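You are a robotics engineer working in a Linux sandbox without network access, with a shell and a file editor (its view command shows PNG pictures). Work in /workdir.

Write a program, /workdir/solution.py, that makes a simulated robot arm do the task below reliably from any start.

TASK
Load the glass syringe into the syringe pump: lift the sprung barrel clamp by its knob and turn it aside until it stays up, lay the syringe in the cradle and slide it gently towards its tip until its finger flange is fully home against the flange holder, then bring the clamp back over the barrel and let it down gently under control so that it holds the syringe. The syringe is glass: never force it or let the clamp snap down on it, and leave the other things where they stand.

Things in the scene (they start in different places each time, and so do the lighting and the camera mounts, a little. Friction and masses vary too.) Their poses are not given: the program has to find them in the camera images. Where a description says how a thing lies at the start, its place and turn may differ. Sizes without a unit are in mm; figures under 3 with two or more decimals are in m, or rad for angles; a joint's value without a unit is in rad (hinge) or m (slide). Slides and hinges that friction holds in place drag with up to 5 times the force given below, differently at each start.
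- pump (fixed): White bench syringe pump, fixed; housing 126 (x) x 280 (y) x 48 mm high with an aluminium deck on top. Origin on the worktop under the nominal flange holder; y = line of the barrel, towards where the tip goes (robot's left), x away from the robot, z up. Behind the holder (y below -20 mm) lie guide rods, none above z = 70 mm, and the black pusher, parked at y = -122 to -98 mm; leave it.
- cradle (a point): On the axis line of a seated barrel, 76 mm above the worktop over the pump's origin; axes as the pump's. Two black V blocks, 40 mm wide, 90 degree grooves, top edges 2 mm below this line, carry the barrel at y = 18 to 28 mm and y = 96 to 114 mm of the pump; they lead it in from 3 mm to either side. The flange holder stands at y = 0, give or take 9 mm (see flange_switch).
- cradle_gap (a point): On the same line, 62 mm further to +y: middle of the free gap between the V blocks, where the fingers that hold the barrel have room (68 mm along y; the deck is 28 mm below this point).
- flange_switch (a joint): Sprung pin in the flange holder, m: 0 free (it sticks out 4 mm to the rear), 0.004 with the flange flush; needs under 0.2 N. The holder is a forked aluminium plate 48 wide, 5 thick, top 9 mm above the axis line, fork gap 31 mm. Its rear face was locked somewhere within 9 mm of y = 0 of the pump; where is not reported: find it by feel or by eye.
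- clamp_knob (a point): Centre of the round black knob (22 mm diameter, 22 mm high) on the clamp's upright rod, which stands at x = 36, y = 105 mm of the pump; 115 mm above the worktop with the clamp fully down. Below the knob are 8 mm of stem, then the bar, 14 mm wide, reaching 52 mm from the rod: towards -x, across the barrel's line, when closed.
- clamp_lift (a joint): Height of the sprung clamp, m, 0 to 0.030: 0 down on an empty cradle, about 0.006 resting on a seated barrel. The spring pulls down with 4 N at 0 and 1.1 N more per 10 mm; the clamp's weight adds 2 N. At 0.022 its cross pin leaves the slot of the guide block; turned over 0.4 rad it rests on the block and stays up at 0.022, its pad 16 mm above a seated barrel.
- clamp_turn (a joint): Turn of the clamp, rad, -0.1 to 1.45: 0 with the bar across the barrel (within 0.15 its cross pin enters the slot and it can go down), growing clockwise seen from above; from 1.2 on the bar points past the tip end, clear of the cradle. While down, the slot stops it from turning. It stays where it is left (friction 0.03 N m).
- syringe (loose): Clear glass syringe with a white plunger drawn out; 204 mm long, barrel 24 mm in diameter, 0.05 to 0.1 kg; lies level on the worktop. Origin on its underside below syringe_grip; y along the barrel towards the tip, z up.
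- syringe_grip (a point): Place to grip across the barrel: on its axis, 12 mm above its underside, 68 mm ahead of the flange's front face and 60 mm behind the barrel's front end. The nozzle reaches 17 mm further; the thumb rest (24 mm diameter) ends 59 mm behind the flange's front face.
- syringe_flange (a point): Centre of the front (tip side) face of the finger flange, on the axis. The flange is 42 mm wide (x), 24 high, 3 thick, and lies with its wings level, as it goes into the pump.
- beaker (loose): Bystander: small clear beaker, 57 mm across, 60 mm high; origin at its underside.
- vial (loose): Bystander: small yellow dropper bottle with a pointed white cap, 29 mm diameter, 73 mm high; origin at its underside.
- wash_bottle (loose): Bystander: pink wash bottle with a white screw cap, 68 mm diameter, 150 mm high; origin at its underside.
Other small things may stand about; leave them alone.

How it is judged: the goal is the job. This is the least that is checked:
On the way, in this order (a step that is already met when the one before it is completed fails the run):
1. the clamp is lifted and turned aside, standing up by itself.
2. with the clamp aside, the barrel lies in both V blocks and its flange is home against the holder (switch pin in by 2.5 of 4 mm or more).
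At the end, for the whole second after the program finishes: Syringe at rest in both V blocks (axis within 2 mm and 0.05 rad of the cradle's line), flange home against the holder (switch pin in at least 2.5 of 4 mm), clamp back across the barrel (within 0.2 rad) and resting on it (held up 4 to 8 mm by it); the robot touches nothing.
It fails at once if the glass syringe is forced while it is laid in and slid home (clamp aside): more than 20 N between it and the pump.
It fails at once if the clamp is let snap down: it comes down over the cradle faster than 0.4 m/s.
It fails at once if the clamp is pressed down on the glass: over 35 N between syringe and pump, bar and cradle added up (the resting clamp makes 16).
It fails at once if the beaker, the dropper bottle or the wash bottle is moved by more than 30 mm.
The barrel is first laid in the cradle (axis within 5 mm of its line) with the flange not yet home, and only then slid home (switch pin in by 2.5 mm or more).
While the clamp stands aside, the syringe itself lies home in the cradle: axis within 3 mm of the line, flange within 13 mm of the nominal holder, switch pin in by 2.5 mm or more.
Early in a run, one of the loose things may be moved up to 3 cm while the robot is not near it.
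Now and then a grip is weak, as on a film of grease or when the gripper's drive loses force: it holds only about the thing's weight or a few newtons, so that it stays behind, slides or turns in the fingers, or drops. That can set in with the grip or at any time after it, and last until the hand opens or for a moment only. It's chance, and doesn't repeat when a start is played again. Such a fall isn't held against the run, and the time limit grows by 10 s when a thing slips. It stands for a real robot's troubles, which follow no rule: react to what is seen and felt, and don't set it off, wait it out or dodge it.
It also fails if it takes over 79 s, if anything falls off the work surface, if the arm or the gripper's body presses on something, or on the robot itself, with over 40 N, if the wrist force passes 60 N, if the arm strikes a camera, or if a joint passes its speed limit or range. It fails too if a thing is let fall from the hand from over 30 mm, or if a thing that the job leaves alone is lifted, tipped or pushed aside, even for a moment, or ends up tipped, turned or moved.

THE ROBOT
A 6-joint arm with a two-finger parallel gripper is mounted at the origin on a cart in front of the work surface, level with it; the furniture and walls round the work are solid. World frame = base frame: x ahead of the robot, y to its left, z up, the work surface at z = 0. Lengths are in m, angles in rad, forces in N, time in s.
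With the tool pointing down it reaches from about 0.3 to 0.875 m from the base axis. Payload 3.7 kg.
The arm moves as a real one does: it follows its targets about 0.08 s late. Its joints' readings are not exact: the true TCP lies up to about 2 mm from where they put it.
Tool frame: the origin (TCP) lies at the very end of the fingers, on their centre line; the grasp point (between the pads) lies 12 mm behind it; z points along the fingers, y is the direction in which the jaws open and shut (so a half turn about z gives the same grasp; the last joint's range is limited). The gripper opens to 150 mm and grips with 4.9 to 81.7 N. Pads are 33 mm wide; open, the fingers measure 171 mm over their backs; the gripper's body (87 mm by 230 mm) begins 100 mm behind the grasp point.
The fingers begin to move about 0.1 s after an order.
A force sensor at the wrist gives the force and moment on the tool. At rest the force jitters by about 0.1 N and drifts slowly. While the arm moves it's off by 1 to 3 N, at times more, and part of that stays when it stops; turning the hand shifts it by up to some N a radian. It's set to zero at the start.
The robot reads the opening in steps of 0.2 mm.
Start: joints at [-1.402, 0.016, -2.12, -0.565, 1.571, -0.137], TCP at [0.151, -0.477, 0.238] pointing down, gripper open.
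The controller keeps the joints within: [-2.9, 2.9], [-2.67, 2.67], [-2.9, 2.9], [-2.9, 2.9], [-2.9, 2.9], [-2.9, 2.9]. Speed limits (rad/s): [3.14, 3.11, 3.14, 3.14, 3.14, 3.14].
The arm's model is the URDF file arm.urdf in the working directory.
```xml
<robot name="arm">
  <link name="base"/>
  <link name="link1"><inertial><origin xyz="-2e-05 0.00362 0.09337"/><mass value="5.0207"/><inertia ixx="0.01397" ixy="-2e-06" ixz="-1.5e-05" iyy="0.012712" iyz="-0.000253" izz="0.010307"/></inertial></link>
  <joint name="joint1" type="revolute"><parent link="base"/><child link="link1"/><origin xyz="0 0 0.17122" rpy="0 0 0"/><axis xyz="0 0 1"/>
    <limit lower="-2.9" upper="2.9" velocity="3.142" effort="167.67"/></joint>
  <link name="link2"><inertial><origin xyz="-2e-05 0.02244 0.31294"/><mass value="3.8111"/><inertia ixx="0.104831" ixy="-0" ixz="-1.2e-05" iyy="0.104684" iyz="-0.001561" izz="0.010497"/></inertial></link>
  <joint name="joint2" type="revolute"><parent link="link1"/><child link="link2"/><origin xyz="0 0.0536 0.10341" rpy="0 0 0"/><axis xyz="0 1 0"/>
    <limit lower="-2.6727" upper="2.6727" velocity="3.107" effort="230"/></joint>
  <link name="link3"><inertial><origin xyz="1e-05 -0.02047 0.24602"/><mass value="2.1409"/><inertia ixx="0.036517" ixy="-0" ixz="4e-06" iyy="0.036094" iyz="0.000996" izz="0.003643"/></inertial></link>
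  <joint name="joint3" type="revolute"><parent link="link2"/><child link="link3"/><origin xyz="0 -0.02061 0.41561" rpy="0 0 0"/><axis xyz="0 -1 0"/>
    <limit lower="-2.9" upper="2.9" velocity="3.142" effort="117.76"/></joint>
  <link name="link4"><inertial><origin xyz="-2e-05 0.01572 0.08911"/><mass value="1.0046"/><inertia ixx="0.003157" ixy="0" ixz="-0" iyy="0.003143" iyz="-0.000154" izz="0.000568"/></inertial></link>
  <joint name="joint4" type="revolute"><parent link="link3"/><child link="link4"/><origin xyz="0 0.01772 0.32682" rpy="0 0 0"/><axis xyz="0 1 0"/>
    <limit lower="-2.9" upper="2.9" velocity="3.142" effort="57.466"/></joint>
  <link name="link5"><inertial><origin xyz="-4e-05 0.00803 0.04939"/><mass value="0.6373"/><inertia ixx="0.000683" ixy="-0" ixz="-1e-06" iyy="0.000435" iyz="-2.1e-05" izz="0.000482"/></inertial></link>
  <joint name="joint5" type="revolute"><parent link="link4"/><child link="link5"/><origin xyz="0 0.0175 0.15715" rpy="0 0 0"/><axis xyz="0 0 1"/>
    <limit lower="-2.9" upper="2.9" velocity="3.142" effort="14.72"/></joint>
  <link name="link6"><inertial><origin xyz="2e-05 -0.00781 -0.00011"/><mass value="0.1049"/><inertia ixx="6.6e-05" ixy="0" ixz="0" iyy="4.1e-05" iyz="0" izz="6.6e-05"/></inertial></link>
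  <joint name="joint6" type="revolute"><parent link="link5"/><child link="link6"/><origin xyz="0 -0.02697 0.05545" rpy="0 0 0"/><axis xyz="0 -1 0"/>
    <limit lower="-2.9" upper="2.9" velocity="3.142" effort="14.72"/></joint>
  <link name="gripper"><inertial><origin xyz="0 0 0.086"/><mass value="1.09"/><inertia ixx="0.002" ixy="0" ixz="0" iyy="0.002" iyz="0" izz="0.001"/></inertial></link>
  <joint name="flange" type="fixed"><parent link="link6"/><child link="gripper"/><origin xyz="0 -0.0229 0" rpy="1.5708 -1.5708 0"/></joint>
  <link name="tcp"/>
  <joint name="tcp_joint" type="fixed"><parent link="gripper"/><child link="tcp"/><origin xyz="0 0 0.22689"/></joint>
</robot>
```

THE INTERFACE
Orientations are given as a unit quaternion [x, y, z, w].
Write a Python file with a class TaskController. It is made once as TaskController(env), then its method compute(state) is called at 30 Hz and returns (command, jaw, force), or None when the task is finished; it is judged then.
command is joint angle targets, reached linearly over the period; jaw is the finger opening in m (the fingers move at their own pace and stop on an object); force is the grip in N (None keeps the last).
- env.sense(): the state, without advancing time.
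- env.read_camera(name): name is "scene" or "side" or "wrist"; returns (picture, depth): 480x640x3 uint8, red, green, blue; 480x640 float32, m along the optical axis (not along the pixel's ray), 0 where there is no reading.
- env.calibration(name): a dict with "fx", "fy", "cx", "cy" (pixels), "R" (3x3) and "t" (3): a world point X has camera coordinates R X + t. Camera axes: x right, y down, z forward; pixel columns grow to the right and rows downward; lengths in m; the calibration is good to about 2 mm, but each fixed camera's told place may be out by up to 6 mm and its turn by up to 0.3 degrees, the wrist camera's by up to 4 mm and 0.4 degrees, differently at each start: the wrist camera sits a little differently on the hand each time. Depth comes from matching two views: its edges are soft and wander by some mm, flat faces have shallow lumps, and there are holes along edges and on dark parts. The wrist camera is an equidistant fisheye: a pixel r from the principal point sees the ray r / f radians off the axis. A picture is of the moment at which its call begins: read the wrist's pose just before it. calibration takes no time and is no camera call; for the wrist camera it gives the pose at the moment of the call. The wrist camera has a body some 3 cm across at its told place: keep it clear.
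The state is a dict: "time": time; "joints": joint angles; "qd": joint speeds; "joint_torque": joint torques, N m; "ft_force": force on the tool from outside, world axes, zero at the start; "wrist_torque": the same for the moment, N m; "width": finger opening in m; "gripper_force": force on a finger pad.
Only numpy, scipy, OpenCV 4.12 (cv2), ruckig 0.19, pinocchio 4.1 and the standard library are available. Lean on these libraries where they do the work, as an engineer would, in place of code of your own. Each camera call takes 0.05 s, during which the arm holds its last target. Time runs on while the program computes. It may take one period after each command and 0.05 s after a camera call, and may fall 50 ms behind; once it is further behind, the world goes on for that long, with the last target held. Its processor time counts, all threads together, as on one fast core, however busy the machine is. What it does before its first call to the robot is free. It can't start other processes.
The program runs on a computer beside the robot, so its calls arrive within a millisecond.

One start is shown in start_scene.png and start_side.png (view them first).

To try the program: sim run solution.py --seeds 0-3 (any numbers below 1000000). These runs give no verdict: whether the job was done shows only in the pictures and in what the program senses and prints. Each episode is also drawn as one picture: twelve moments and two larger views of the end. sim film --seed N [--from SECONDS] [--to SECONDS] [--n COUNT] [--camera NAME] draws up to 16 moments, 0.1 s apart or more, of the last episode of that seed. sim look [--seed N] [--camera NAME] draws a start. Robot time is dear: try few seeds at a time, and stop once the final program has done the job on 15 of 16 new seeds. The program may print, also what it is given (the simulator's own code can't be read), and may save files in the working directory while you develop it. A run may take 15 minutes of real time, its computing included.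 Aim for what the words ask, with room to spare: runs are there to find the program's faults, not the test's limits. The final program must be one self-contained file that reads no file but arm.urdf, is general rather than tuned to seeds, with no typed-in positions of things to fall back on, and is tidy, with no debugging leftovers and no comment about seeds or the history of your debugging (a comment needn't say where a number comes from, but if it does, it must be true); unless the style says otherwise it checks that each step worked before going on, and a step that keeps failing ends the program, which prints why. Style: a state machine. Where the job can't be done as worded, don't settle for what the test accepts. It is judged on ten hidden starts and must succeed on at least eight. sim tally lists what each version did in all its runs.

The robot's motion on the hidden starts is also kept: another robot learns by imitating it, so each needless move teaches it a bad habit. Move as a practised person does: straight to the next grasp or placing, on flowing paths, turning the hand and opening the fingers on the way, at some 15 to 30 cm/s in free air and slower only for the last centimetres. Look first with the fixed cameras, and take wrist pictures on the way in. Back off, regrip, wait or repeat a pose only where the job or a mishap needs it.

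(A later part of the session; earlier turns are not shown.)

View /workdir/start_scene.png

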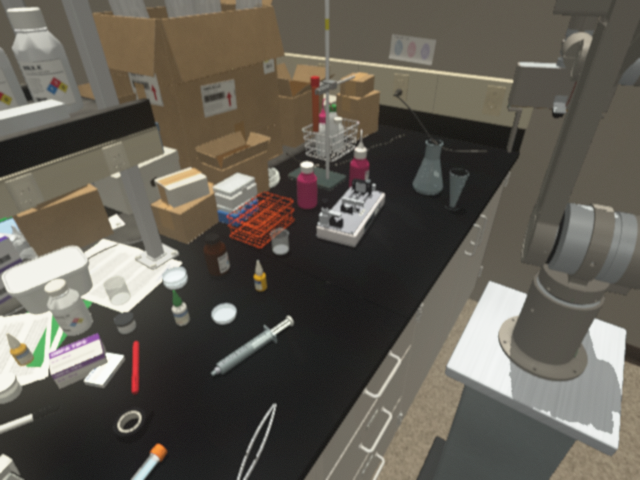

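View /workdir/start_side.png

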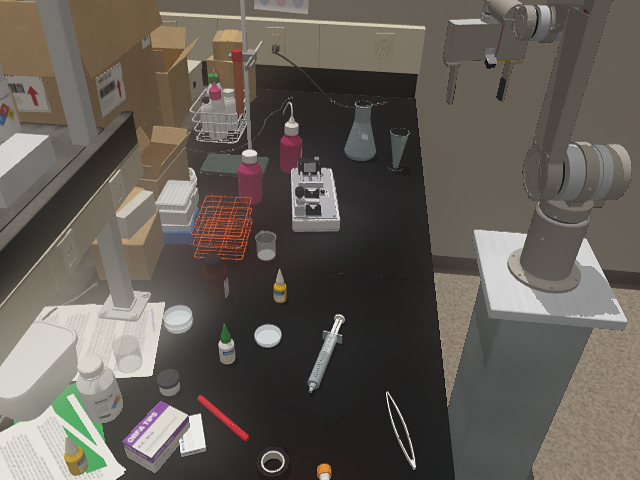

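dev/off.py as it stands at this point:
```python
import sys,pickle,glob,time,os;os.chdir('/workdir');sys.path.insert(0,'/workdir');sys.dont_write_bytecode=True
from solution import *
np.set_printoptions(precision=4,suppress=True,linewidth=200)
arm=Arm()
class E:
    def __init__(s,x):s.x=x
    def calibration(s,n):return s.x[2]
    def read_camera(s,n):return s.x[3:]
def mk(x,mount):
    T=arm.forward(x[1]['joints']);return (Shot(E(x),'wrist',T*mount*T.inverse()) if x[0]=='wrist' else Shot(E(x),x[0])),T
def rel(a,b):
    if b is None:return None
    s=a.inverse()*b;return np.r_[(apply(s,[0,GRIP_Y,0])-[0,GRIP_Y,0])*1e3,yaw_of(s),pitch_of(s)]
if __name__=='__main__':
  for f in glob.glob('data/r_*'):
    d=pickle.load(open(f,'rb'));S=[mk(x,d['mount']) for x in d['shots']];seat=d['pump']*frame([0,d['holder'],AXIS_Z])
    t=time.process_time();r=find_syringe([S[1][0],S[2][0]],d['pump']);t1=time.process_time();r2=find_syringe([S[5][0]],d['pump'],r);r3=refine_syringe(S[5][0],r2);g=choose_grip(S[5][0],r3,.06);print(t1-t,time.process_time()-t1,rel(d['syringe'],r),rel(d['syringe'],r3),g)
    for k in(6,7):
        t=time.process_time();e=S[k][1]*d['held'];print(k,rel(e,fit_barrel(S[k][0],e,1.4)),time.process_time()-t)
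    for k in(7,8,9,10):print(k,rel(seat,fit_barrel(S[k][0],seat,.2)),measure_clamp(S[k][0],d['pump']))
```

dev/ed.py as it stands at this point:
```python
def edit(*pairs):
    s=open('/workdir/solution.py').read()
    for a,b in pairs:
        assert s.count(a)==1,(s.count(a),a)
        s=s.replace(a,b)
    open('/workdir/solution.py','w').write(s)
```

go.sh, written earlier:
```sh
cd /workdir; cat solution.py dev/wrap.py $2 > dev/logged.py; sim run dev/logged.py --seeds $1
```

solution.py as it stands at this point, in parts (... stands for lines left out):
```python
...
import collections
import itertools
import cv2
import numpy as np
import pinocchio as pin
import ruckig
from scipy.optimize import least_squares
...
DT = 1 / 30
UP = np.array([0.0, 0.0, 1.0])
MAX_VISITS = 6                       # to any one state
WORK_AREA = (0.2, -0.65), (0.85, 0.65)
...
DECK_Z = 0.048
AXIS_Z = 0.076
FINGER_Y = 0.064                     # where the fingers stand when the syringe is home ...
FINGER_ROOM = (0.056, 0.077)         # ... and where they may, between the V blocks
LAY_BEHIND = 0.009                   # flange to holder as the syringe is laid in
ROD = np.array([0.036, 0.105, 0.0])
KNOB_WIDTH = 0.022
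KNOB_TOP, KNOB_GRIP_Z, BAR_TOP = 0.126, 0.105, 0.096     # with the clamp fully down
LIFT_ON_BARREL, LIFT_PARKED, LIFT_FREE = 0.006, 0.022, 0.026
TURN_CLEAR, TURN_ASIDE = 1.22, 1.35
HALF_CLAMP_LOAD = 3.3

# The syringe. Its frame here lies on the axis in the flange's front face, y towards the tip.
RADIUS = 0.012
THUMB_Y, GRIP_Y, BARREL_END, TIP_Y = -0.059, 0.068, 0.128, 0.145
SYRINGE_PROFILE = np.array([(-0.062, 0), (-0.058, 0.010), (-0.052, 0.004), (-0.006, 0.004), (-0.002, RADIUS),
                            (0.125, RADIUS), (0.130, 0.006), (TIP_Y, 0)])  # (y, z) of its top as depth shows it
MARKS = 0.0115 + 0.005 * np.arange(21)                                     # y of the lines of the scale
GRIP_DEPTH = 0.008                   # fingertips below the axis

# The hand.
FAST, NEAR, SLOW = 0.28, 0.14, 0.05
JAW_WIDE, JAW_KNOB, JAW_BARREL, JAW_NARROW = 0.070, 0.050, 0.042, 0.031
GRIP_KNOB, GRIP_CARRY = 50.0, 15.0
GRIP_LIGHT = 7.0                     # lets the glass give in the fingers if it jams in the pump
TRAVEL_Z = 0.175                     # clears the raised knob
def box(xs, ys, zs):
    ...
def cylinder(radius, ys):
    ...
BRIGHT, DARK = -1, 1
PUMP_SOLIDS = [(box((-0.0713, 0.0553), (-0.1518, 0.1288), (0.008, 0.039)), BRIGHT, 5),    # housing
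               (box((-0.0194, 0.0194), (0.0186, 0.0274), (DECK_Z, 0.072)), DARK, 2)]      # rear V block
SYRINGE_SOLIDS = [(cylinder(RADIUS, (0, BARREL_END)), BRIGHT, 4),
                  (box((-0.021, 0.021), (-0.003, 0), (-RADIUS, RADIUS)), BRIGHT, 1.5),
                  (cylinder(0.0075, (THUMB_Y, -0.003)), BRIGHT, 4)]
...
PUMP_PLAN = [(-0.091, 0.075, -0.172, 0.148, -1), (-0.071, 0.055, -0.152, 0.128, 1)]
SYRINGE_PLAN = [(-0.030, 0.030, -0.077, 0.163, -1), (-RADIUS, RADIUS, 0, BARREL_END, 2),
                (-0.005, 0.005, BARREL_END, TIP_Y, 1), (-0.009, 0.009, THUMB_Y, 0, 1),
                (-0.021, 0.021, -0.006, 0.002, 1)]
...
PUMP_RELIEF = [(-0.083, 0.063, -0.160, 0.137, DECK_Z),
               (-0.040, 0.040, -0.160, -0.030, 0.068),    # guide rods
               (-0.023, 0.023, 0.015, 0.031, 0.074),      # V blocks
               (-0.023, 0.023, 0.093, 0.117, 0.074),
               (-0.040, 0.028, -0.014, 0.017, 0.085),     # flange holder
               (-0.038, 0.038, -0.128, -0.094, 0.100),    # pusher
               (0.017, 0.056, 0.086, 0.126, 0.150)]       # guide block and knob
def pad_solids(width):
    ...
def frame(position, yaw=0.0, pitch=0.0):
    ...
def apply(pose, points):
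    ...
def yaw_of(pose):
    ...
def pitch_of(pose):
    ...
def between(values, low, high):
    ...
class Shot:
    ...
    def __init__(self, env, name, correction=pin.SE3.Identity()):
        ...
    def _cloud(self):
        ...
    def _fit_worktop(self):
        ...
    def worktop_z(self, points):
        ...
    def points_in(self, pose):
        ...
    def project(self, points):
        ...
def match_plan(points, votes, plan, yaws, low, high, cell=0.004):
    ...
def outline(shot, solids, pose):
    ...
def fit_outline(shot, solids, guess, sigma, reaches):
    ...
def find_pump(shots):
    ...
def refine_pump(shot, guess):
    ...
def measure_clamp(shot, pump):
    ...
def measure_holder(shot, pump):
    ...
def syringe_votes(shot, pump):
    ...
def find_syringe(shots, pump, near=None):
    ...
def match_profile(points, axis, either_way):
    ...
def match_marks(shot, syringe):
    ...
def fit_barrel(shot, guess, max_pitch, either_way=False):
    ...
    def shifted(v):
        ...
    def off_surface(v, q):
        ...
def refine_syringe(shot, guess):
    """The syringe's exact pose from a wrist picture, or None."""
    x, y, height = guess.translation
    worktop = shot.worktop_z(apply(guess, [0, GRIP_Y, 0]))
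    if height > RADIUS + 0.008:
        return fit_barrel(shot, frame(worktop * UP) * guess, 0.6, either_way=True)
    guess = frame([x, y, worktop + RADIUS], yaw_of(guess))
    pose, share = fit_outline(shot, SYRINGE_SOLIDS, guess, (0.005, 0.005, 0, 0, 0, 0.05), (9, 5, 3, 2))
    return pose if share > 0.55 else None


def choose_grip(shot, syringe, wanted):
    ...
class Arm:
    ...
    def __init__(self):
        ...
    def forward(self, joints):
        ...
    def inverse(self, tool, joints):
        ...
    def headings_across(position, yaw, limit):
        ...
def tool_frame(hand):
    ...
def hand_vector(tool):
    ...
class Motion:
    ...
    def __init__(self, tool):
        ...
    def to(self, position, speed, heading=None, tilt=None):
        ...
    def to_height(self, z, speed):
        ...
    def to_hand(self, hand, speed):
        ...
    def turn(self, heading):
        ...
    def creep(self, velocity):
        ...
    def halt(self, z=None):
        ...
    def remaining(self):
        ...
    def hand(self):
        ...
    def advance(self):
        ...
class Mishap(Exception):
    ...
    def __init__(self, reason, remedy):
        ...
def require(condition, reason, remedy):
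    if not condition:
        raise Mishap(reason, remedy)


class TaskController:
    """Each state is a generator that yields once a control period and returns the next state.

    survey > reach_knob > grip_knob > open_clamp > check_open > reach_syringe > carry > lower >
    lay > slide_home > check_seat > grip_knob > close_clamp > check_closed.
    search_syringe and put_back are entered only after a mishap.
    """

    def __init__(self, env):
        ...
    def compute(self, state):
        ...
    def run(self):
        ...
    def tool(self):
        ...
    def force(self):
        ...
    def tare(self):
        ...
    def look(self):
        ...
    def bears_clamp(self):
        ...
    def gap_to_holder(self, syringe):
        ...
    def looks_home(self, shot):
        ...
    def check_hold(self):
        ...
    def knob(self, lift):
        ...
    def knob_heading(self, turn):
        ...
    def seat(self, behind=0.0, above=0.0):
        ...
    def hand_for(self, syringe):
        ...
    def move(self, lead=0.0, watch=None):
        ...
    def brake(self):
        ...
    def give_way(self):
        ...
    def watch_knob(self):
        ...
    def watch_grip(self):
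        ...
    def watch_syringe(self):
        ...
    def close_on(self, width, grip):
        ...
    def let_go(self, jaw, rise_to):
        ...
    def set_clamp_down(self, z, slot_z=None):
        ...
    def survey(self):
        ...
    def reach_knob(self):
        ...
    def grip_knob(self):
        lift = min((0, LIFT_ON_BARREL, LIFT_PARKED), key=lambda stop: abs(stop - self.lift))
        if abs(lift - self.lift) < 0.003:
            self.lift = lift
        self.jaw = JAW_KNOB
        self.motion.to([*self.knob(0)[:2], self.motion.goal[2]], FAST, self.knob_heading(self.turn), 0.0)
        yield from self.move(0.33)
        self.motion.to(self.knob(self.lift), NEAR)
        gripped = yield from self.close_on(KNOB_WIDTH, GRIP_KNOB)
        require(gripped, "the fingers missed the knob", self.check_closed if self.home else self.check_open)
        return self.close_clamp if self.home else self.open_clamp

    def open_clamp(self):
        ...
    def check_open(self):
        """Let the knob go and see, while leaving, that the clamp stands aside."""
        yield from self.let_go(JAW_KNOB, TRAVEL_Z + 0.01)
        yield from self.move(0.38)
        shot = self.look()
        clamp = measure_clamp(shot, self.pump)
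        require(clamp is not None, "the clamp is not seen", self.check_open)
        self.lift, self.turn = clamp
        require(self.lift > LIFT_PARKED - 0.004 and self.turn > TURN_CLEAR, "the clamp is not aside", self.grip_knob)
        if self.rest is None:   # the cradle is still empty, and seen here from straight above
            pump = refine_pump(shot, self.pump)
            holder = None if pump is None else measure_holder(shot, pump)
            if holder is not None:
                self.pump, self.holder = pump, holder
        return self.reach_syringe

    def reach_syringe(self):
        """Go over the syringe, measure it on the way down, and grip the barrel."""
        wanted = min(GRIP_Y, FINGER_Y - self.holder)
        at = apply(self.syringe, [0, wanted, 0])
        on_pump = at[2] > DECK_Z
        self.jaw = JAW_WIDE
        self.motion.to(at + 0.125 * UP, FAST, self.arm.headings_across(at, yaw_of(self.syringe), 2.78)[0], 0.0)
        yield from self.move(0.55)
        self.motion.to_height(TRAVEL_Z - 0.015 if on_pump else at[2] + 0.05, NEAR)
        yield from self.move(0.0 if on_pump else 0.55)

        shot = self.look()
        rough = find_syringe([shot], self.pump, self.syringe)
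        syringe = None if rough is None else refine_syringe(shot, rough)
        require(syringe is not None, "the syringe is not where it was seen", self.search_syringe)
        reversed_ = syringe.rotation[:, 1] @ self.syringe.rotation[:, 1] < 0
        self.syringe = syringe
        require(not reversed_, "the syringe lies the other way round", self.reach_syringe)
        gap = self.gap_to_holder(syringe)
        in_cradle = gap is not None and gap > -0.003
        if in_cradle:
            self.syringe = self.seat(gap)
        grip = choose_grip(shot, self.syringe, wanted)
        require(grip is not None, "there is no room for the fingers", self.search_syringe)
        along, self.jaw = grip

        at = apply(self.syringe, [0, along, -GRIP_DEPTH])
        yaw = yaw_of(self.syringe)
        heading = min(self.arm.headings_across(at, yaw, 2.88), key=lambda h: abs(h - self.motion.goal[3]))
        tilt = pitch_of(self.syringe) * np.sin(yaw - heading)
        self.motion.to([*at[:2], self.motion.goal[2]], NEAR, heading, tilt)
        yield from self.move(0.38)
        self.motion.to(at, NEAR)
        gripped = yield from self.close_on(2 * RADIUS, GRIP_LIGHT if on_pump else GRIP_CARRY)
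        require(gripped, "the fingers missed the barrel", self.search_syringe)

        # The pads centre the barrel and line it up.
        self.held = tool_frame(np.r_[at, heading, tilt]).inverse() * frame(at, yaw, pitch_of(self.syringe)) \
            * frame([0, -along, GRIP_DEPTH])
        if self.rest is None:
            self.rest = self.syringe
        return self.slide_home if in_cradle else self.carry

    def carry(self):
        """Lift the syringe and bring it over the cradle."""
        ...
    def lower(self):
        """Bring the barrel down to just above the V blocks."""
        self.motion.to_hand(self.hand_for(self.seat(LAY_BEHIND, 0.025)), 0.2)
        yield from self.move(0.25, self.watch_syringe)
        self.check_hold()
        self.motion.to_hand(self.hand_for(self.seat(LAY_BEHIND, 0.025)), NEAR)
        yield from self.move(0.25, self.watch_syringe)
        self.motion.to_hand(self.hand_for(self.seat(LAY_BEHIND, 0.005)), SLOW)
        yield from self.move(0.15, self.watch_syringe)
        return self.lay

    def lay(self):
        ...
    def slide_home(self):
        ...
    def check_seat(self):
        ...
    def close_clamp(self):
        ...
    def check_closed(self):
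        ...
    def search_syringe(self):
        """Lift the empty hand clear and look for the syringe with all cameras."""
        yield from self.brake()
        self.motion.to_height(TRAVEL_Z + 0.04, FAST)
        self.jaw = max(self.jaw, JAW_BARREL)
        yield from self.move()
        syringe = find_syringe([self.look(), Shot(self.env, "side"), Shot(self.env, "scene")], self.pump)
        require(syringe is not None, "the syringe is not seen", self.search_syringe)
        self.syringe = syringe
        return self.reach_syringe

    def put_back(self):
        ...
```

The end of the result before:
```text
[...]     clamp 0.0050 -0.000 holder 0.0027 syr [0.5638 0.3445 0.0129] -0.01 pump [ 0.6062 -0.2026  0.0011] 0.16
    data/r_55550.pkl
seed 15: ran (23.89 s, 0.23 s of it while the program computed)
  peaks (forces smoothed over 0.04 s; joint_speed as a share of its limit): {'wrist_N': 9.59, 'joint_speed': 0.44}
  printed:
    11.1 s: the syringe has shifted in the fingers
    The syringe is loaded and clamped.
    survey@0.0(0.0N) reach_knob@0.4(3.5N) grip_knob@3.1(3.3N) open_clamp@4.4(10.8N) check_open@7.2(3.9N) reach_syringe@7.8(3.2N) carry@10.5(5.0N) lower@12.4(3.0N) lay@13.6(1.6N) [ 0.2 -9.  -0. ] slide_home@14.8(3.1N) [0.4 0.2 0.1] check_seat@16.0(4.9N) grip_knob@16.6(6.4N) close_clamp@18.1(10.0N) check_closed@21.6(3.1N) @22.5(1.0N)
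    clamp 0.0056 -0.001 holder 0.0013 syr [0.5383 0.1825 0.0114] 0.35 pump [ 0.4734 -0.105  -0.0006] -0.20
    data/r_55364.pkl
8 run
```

```bash
cd /workdir/dev; cat > sh.py <<'E'
from off import *
for f in sys.argv[1:]:
    d=pickle.load(open(f'data/r_{f}.pkl','rb'));S=[mk(x,d['mount']) for x in d['shots']]
    r=find_syringe([S[1][0],S[2][0]],d['pump']);r2=find_syringe([S[5][0]],d['pump'],r);r3=refine_syringe(S[5][0],r2)
    g=[l for l in d['log'] if l[0]=='carry'][0];held=arm.forward(g[1]['joints']).inverse()*r3
    print(f,'rough',rel(r3,r2),'marks',rel(r3,match_marks(S[5][0],r3)))
    for k in(6,7):e=S[k][1]*held;print('  ',rel(e,fit_barrel(S[k][0],e,1.4)))
    print('  grip',np.unique(np.round([l[1]['gripper_force'] for l in d['log'] if l[0] in('carry','lower')])))
E
python sh.py 55979 55550 55364 54971 53403 56034 55950 55881; python show.py 55550
```

View /workdir/b.png

View /workdir/a.png

```text
55979 rough [ 1.5968 -2.6383  0.2563  0.0086 -0.    ] marks [ 0.  -2.5  0.  -0.   0. ]
   [-0.541  -2.2572 -0.3019  0.0014 -0.0046]
   [-0.522  -2.25   -0.3681  0.0043 -0.0054]
  grip [15.]
55550 rough [ 1.5487  0.5352 -0.8673  0.0101 -0.    ] marks [ 0.    0.25 -0.   -0.   -0.  ]
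   [-0.4955  0.9999 -0.6877  0.0024 -0.0025]
   [-0.4266  0.8355 -3.3578 -0.0006  0.0291]
  grip [ 5.  7. 15.]
55364 rough [ 1.2479 -3.5018  0.6117  0.0032 -0.    ] marks [ 0.   -0.75  0.   -0.    0.  ]
   [-0.4026 -2.     -0.1872  0.0029  0.0033]
   [-0.4281 -2.     -0.2186  0.0033  0.0085]
  grip [15.]
54971 rough [1.388  1.8334 0.4989 0.0042 0.    ] marks [-0.    0.25 -0.    0.   -0.  ]
   [-0.0288 -0.5    -0.1633  0.0044  0.0012]
   [-0.0407 -0.5001 -0.1954  0.0044  0.0003]
  grip [15.]
53403 rough [-1.3046  0.0541  0.249   0.0023 -0.    ] marks [-0.   0.5  0.  -0.   0. ]
   [-0.5103  0.75   -0.2375  0.0037 -0.0004]
   [-0.4896  0.75   -0.2982  0.0014 -0.0015]
  grip [15.]
56034 rough [ 0.0045  2.2266  1.2033 -0.019   0.    ] marks [-0.   0.5 -0.   0.  -0. ]
   [-0.5718  0.5046  0.1695  0.0013 -0.0019]
   [-0.68    0.5039  0.1496  0.0056 -0.0016]
  grip [15.]
55950 rough [ 0.3733  5.2021 -0.5297  0.0071 -0.    ] marks [ 0.    0.25  0.   -0.   -0.  ]
   [-0.22    0.4999 -0.6678  0.0045 -0.001 ]
   [-0.2324  0.4998 -0.699   0.0044 -0.0021]
  grip [15.]
55881 rough [ 0.3091 -0.2266 -0.7069  0.0018  0.    ] marks [ 0.    0.25  0.   -0.    0.  ]
   [-0.3033  0.7498 -0.7236  0.0043 -0.0051]
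   [-0.3126  0.7499 -0.7546  0.0033 -0.0032]
  grip [15.]
```

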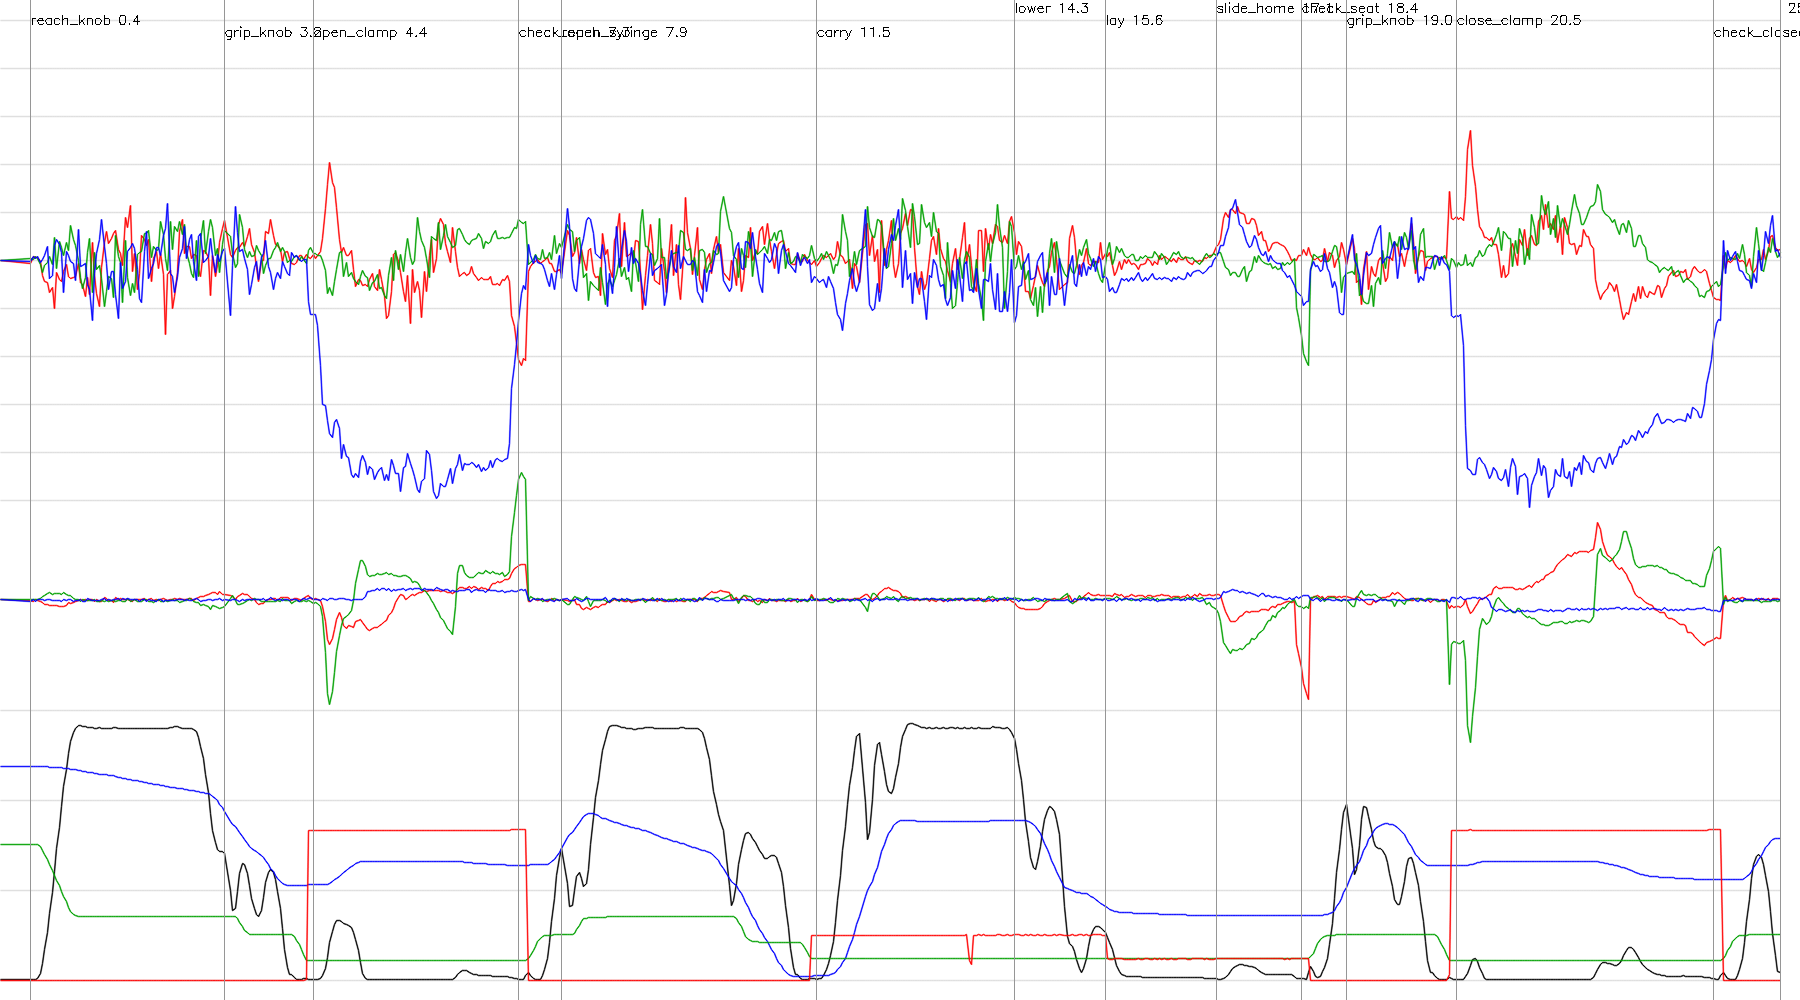

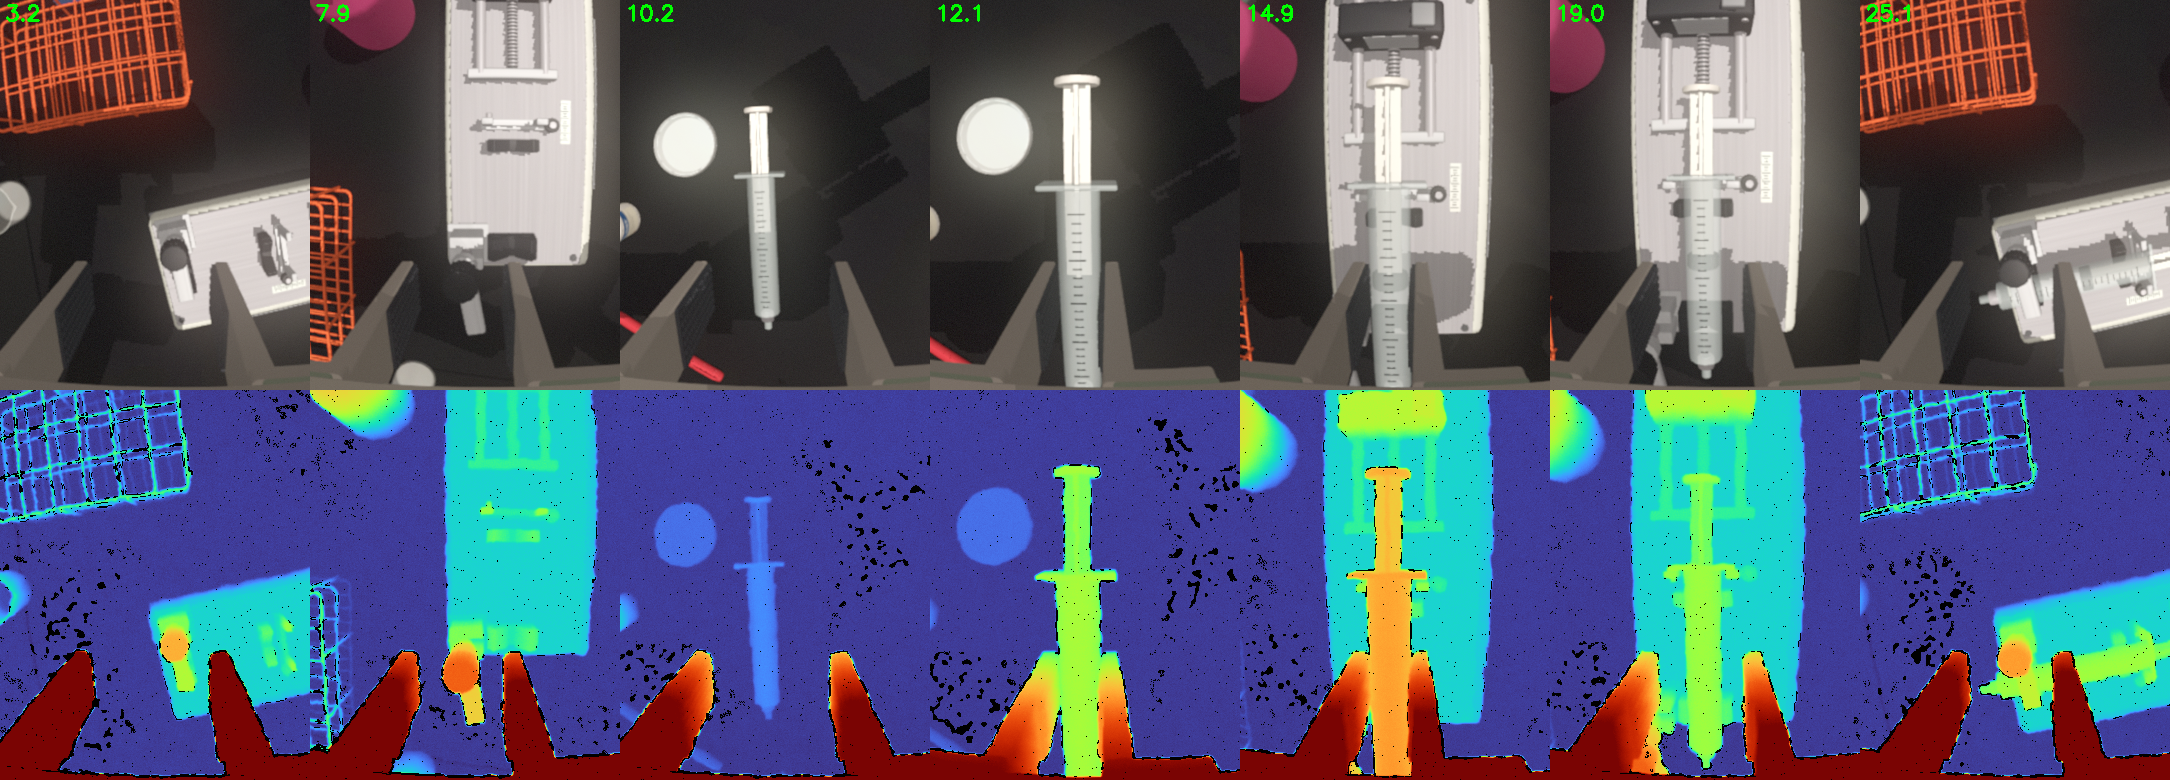

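```bash
cd /workdir/dev; python - <<'E'
from ed import edit
edit(('''(9, 5, 3, 2))
    return pose if share''','''(9, 5, 3, 2))
    return match_marks(shot, pose) if share'''),
("        self.syringe = syringe\n        require(not reversed_","        self.syringe = frame(syringe.translation, yaw_of(syringe), pitch_of(syringe))\n        require(not reversed_"),
('''        # The pads centre the barrel and line it up.
        self.held = tool_frame(np.r_[at, heading, tilt]).inverse() * frame(at, yaw, pitch_of(self.syringe)) \\
            * frame([0, -along, GRIP_DEPTH])
''','''        self.held = tool_frame(self.motion.goal).inverse() * self.syringe
'''),
("GRIP_DEPTH = 0.008","GRIP_DEPTH = 0.009"),
("self.let_go(JAW_KNOB, TRAVEL_Z + 0.01)","self.let_go(JAW_WIDE, TRAVEL_Z + 0.01)"),
('''0.025)), 0.2)
        yield from self.move(0.25,''','''0.025)), 0.2)
        yield from self.move(0.36,'''),
('''0.025)), NEAR)
        yield from self.move(0.25,''','''0.025)), NEAR)   # makes up for any slip
        yield from self.move(0.36,'''),
("        yield from self.move(0.33)\n        self.motion.to(self.knob(self.lift)","        yield from self.move(0.37)\n        self.motion.to(self.knob(self.lift)"))
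E
cat > inj.py <<'E'

# (state, delay, jaw, duration)
PLANS={56034:[('open_clamp',0.0,.024,9),('carry',1.1,.03,.4)],
55979:[('open_clamp',1.3,.024,.3),('lower',0.0,.03,.4)],
53403:[('lower',0.7,.03,.4),('close_clamp',0.0,.024,9)],
54971:[('slide_home',0.1,.025,9),('close_clamp',0.9,.024,.2)],
55950:[('carry',0.3,.0245,.03),('close_clamp',2.7,.024,.2)],
55881:[('lower',0.35,.03,.4)]}
_t0={}
def inject(s,name,st,r):
    for k,(n,dl,jaw,du) in enumerate(PLANS.get(int(s.env.calibration('side')['t'][0]*1e5),[])):
        if name==n and k not in _t0:_t0[k]=st['time']+dl
        if k in _t0 and _t0[k]<=st['time']<_t0[k]+du+.005:
            if r[1]>0:_t0[k]=-99
            else:return r[0],jaw,r[2]
    return r
E
cd ..; bash dev/go.sh 8-13 dev/inj.py
```

```text
seed 8: ran (67.81 s, 0.57 s of it while the program computed)
  peaks (forces smoothed over 0.04 s; joint_speed as a share of its limit): {'wrist_N': 18.06, 'joint_speed': 0.44}
  printed:
    4.6 s, open_clamp: the knob slipped
    5.3 s, check_open: the clamp is not aside
    14.9 s, carry: the syringe slipped out
    19.0 s: the syringe has shifted in the fingers
    20.8 s, lower: the syringe lies badly in the fingers
    28.7 s: the syringe has shifted in the fingers
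    30.9 s: the syringe has shifted in the fingers
    30.9 s, lower: the syringe lies badly in the fingers
    38.7 s: the syringe has shifted in the fingers
    40.9 s, lower: the syringe lies badly in the fingers
    48.7 s: the syringe has shifted in the fingers
    50.9 s, lower: the syringe lies badly in the fingers
    58.7 s: the syringe has shifted in the fingers
    60.9 s, lower: the syringe lies badly in the fingers
    Giving up at reach_syringe: the syringe lies badly in the fingers.
    survey@0.0(0.0N) reach_knob@0.4(3.1N) grip_knob@3.1(2.2N) open_clamp@4.3(1.5N) check_open@4.6(1.7N) grip_knob@5.3(4.6N) open_clamp@6.7(10.3N) check_open@9.5(4.3N) reach_syringe@10.1(3.6N) carry@13.1(4.4N) search_syringe@14.9(3.4N) reach_syringe@15.8(2.8N) carry@18.4(4.2N) lower@20.2(2.6N) put_back@20.8(3.2N) reach_syringe@26.3(2.9N) carry@28.1(3.8N) lower@30.3(2.8N) put_back@30.9(4.2N) reach_syringe@36.4(13.1N) carry@38.1(4.6N) lower@40.3(2.8N) put_back@40.9(13.0N) reach_syringe@46.4(24.3N) carry@48.1(4.3N) lower@50.3(2.8N) put_back@50.9(3.3N) reach_syringe@56.4(11.9N) carry@58.1(3.9N) lower@60.3(2.4N) put_back@60.9(4.4N) @66.5(1.2N)
    clamp 0.0224 1.411 holder 0.0072 syr [0.4415 0.2553 0.0108] -0.02 pump [ 0.5301 -0.1194 -0.001 ] 0.13
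    data/r_56034.pkl
seed 9: ran (27.98 s, 0.43 s of it while the program computed)
  peaks (forces smoothed over 0.04 s; joint_speed as a share of its limit): {'wrist_N': 10.15, 'joint_speed': 0.45}
  printed:
    6.1 s, open_clamp: the knob slipped
    6.7 s, check_open: the clamp is not aside
    15.6 s, lower: the syringe is not seen in the hand
    15.9 s, put_back: the syringe slipped out
    The syringe is loaded and clamped.
    survey@0.0(0.0N) reach_knob@0.4(3.3N) grip_knob@3.5(2.1N) open_clamp@4.7(9.6N) check_open@6.1(2.2N) grip_knob@6.7(2.3N) open_clamp@8.2(11.3N) check_open@9.9(7.2N) reach_syringe@10.5(3.7N) carry@13.3(3.2N) lower@15.1(3.6N) put_back@15.6(2.1N) search_syringe@15.9(1.9N) reach_syringe@17.1(2.3N) slide_home@19.5(4.3N) [0.3 2.7 0.1] check_seat@20.1(6.4N) grip_knob@20.7(8.9N) close_clamp@22.2(10.5N) check_closed@25.7(3.9N) @26.6(0.4N)
    clamp 0.0051 0.071 holder 0.0041 syr [0.4478 0.1929 0.0118] -0.01 pump [ 0.5896 -0.0584  0.0005] 0.12
    data/r_55979.pkl
seed 10: ran (36.82 s, 0.23 s of it while the program computed)
  peaks (forces smoothed over 0.04 s; joint_speed as a share of its limit): {'wrist_N': 13.9, 'joint_speed': 0.44}
  printed:
    14.1 s, lay: the syringe stopped above the V blocks
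    14.8 s: the syringe has shifted in the fingers
    14.8 s, carry: the syringe lies badly in the fingers
    29.1 s, close_clamp: the knob slipped
    29.9 s, check_closed: the clamp is not resting on the barrel
    The syringe is loaded and clamped.
    survey@0.0(0.0N) reach_knob@0.4(3.0N) grip_knob@2.8(1.8N) open_clamp@4.1(10.1N) check_open@6.8(4.7N) reach_syringe@7.4(3.3N) carry@10.5(4.2N) lower@12.8(2.8N) lay@13.8(5.6N) [ 0.1 -9.1  3.7] carry@14.1(19.1N) put_back@14.8(11.7N) reach_syringe@19.2(2.7N) carry@20.9(4.6N) lower@23.1(3.3N) lay@24.2(0.9N) [ 0.2 -9.1 -0.6] slide_home@25.6(3.4N) [ 0.3 -0.9 -0.6] check_seat@26.6(6.1N) grip_knob@27.2(6.8N) close_clamp@28.7(7.2N) check_closed@29.1(2.1N) grip_knob@29.9(6.3N) close_clamp@31.1(10.1N) check_closed@34.5(3.6N) @35.5(0.5N)
    clamp 0.0055 0.057 holder 0.0015 syr [0.5295 0.1575 0.0117] -0.04 pump [ 0.4707 -0.2255 -0.0002] -0.15
    data/r_53403.pkl
seed 11: ran (32.87 s, 0.24 s of it while the program computed)
  peaks (forces smoothed over 0.04 s; joint_speed as a share of its limit): {'wrist_N': 9.9, 'joint_speed': 0.45}
  printed:
    18.3 s, slide_home: the holder is not felt
    19.0 s, check_seat: the syringe is not home
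    25.0 s, close_clamp: the knob slipped
    25.9 s, check_closed: the clamp is not resting on the barrel
    The syringe is loaded and clamped.
    survey@0.0(0.0N) reach_knob@0.4(4.0N) grip_knob@3.2(3.1N) open_clamp@4.4(10.4N) check_open@7.2(5.4N) reach_syringe@7.8(3.0N) carry@11.5(3.0N) lower@14.3(3.5N) lay@15.3(1.5N) [ 0.3 -8.9  0.2] slide_home@16.5(1.4N) [0.3 4.6 0.1] check_seat@18.3(1.4N) reach_syringe@19.0(2.6N) slide_home@21.2(3.1N) [ 0.  -0.8  0. ] check_seat@21.8(5.6N) grip_knob@22.4(8.5N) close_clamp@23.9(10.0N) check_closed@25.0(2.1N) grip_knob@25.9(5.4N) close_clamp@27.4(10.8N) check_closed@30.6(3.7N) @31.5(0.9N)
    clamp 0.0055 -0.068 holder -0.0049 syr [0.3722 0.3073 0.0115] 0.45 pump [ 0.5851 -0.1745  0.    ] -0.20
    data/r_54971.pkl
seed 12: ran (27.03 s, 0.43 s of it while the program computed)
  peaks (forces smoothed over 0.04 s; joint_speed as a share of its limit): {'wrist_N': 9.58, 'joint_speed': 0.45}
  printed:
    10.9 s, carry: the syringe slipped out
    The syringe is loaded and clamped.
    survey@0.0(0.0N) reach_knob@0.4(3.5N) grip_knob@2.9(2.7N) open_clamp@4.0(10.9N) check_open@6.7(4.0N) reach_syringe@7.3(3.3N) carry@10.4(2.4N) search_syringe@10.9(2.9N) reach_syringe@12.1(3.3N) carry@14.5(4.0N) lower@16.8(3.9N) lay@17.9(1.1N) [ 0.3 -9.   0.8] slide_home@18.8(2.4N) [ 0.2 -0.3  0.7] check_seat@19.8(4.5N) grip_knob@20.4(7.0N) close_clamp@21.9(9.9N) check_closed@24.8(2.3N) @25.7(1.2N)
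    clamp 0.0050 -0.005 holder -0.0018 syr [0.551  0.2549 0.0126] 0.37 pump [ 0.4266 -0.1447  0.0004] -0.14
    data/r_55950.pkl
seed 13: ran (25.84 s, 0.44 s of it while the program computed)
  peaks (forces smoothed over 0.04 s; joint_speed as a share of its limit): {'wrist_N': 9.8, 'joint_speed': 0.45}
  printed:
    13.1 s: the syringe has shifted in the fingers
    13.1 s, lower: the syringe lies badly in the fingers
    13.6 s, put_back: the syringe slipped out
    The syringe is loaded and clamped.
    survey@0.0(0.0N) reach_knob@0.4(3.7N) grip_knob@3.2(2.6N) open_clamp@4.4(10.2N) check_open@7.0(6.0N) reach_syringe@7.6(3.6N) carry@10.5(3.1N) lower@12.6(1.6N) put_back@13.1(2.4N) search_syringe@13.6(2.6N) reach_syringe@14.7(2.7N) slide_home@17.1(3.5N) [0.6 1.  0. ] check_seat@18.0(6.2N) grip_knob@18.6(8.8N) close_clamp@20.1(10.7N) check_closed@23.6(3.9N) @24.5(0.9N)
    clamp 0.0052 0.092 holder -0.0068 syr [0.5024 0.2824 0.0127] 0.21 pump [ 0.4809 -0.0558  0.0009] -0.11
    data/r_55881.pkl
seed 8 drawn, picture: /workdir/pics/film_32_8.png
seed 9 drawn, picture: /workdir/pics/film_32_9.png
seed 10 drawn, picture: /workdir/pics/film_32_10.png
seed 11 drawn, picture: /workdir/pics/film_32_11.png
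seed 12 drawn, picture: /workdir/pics/film_32_12.png
seed 13 drawn, picture: /workdir/pics/film_32_13.png
6 run
```

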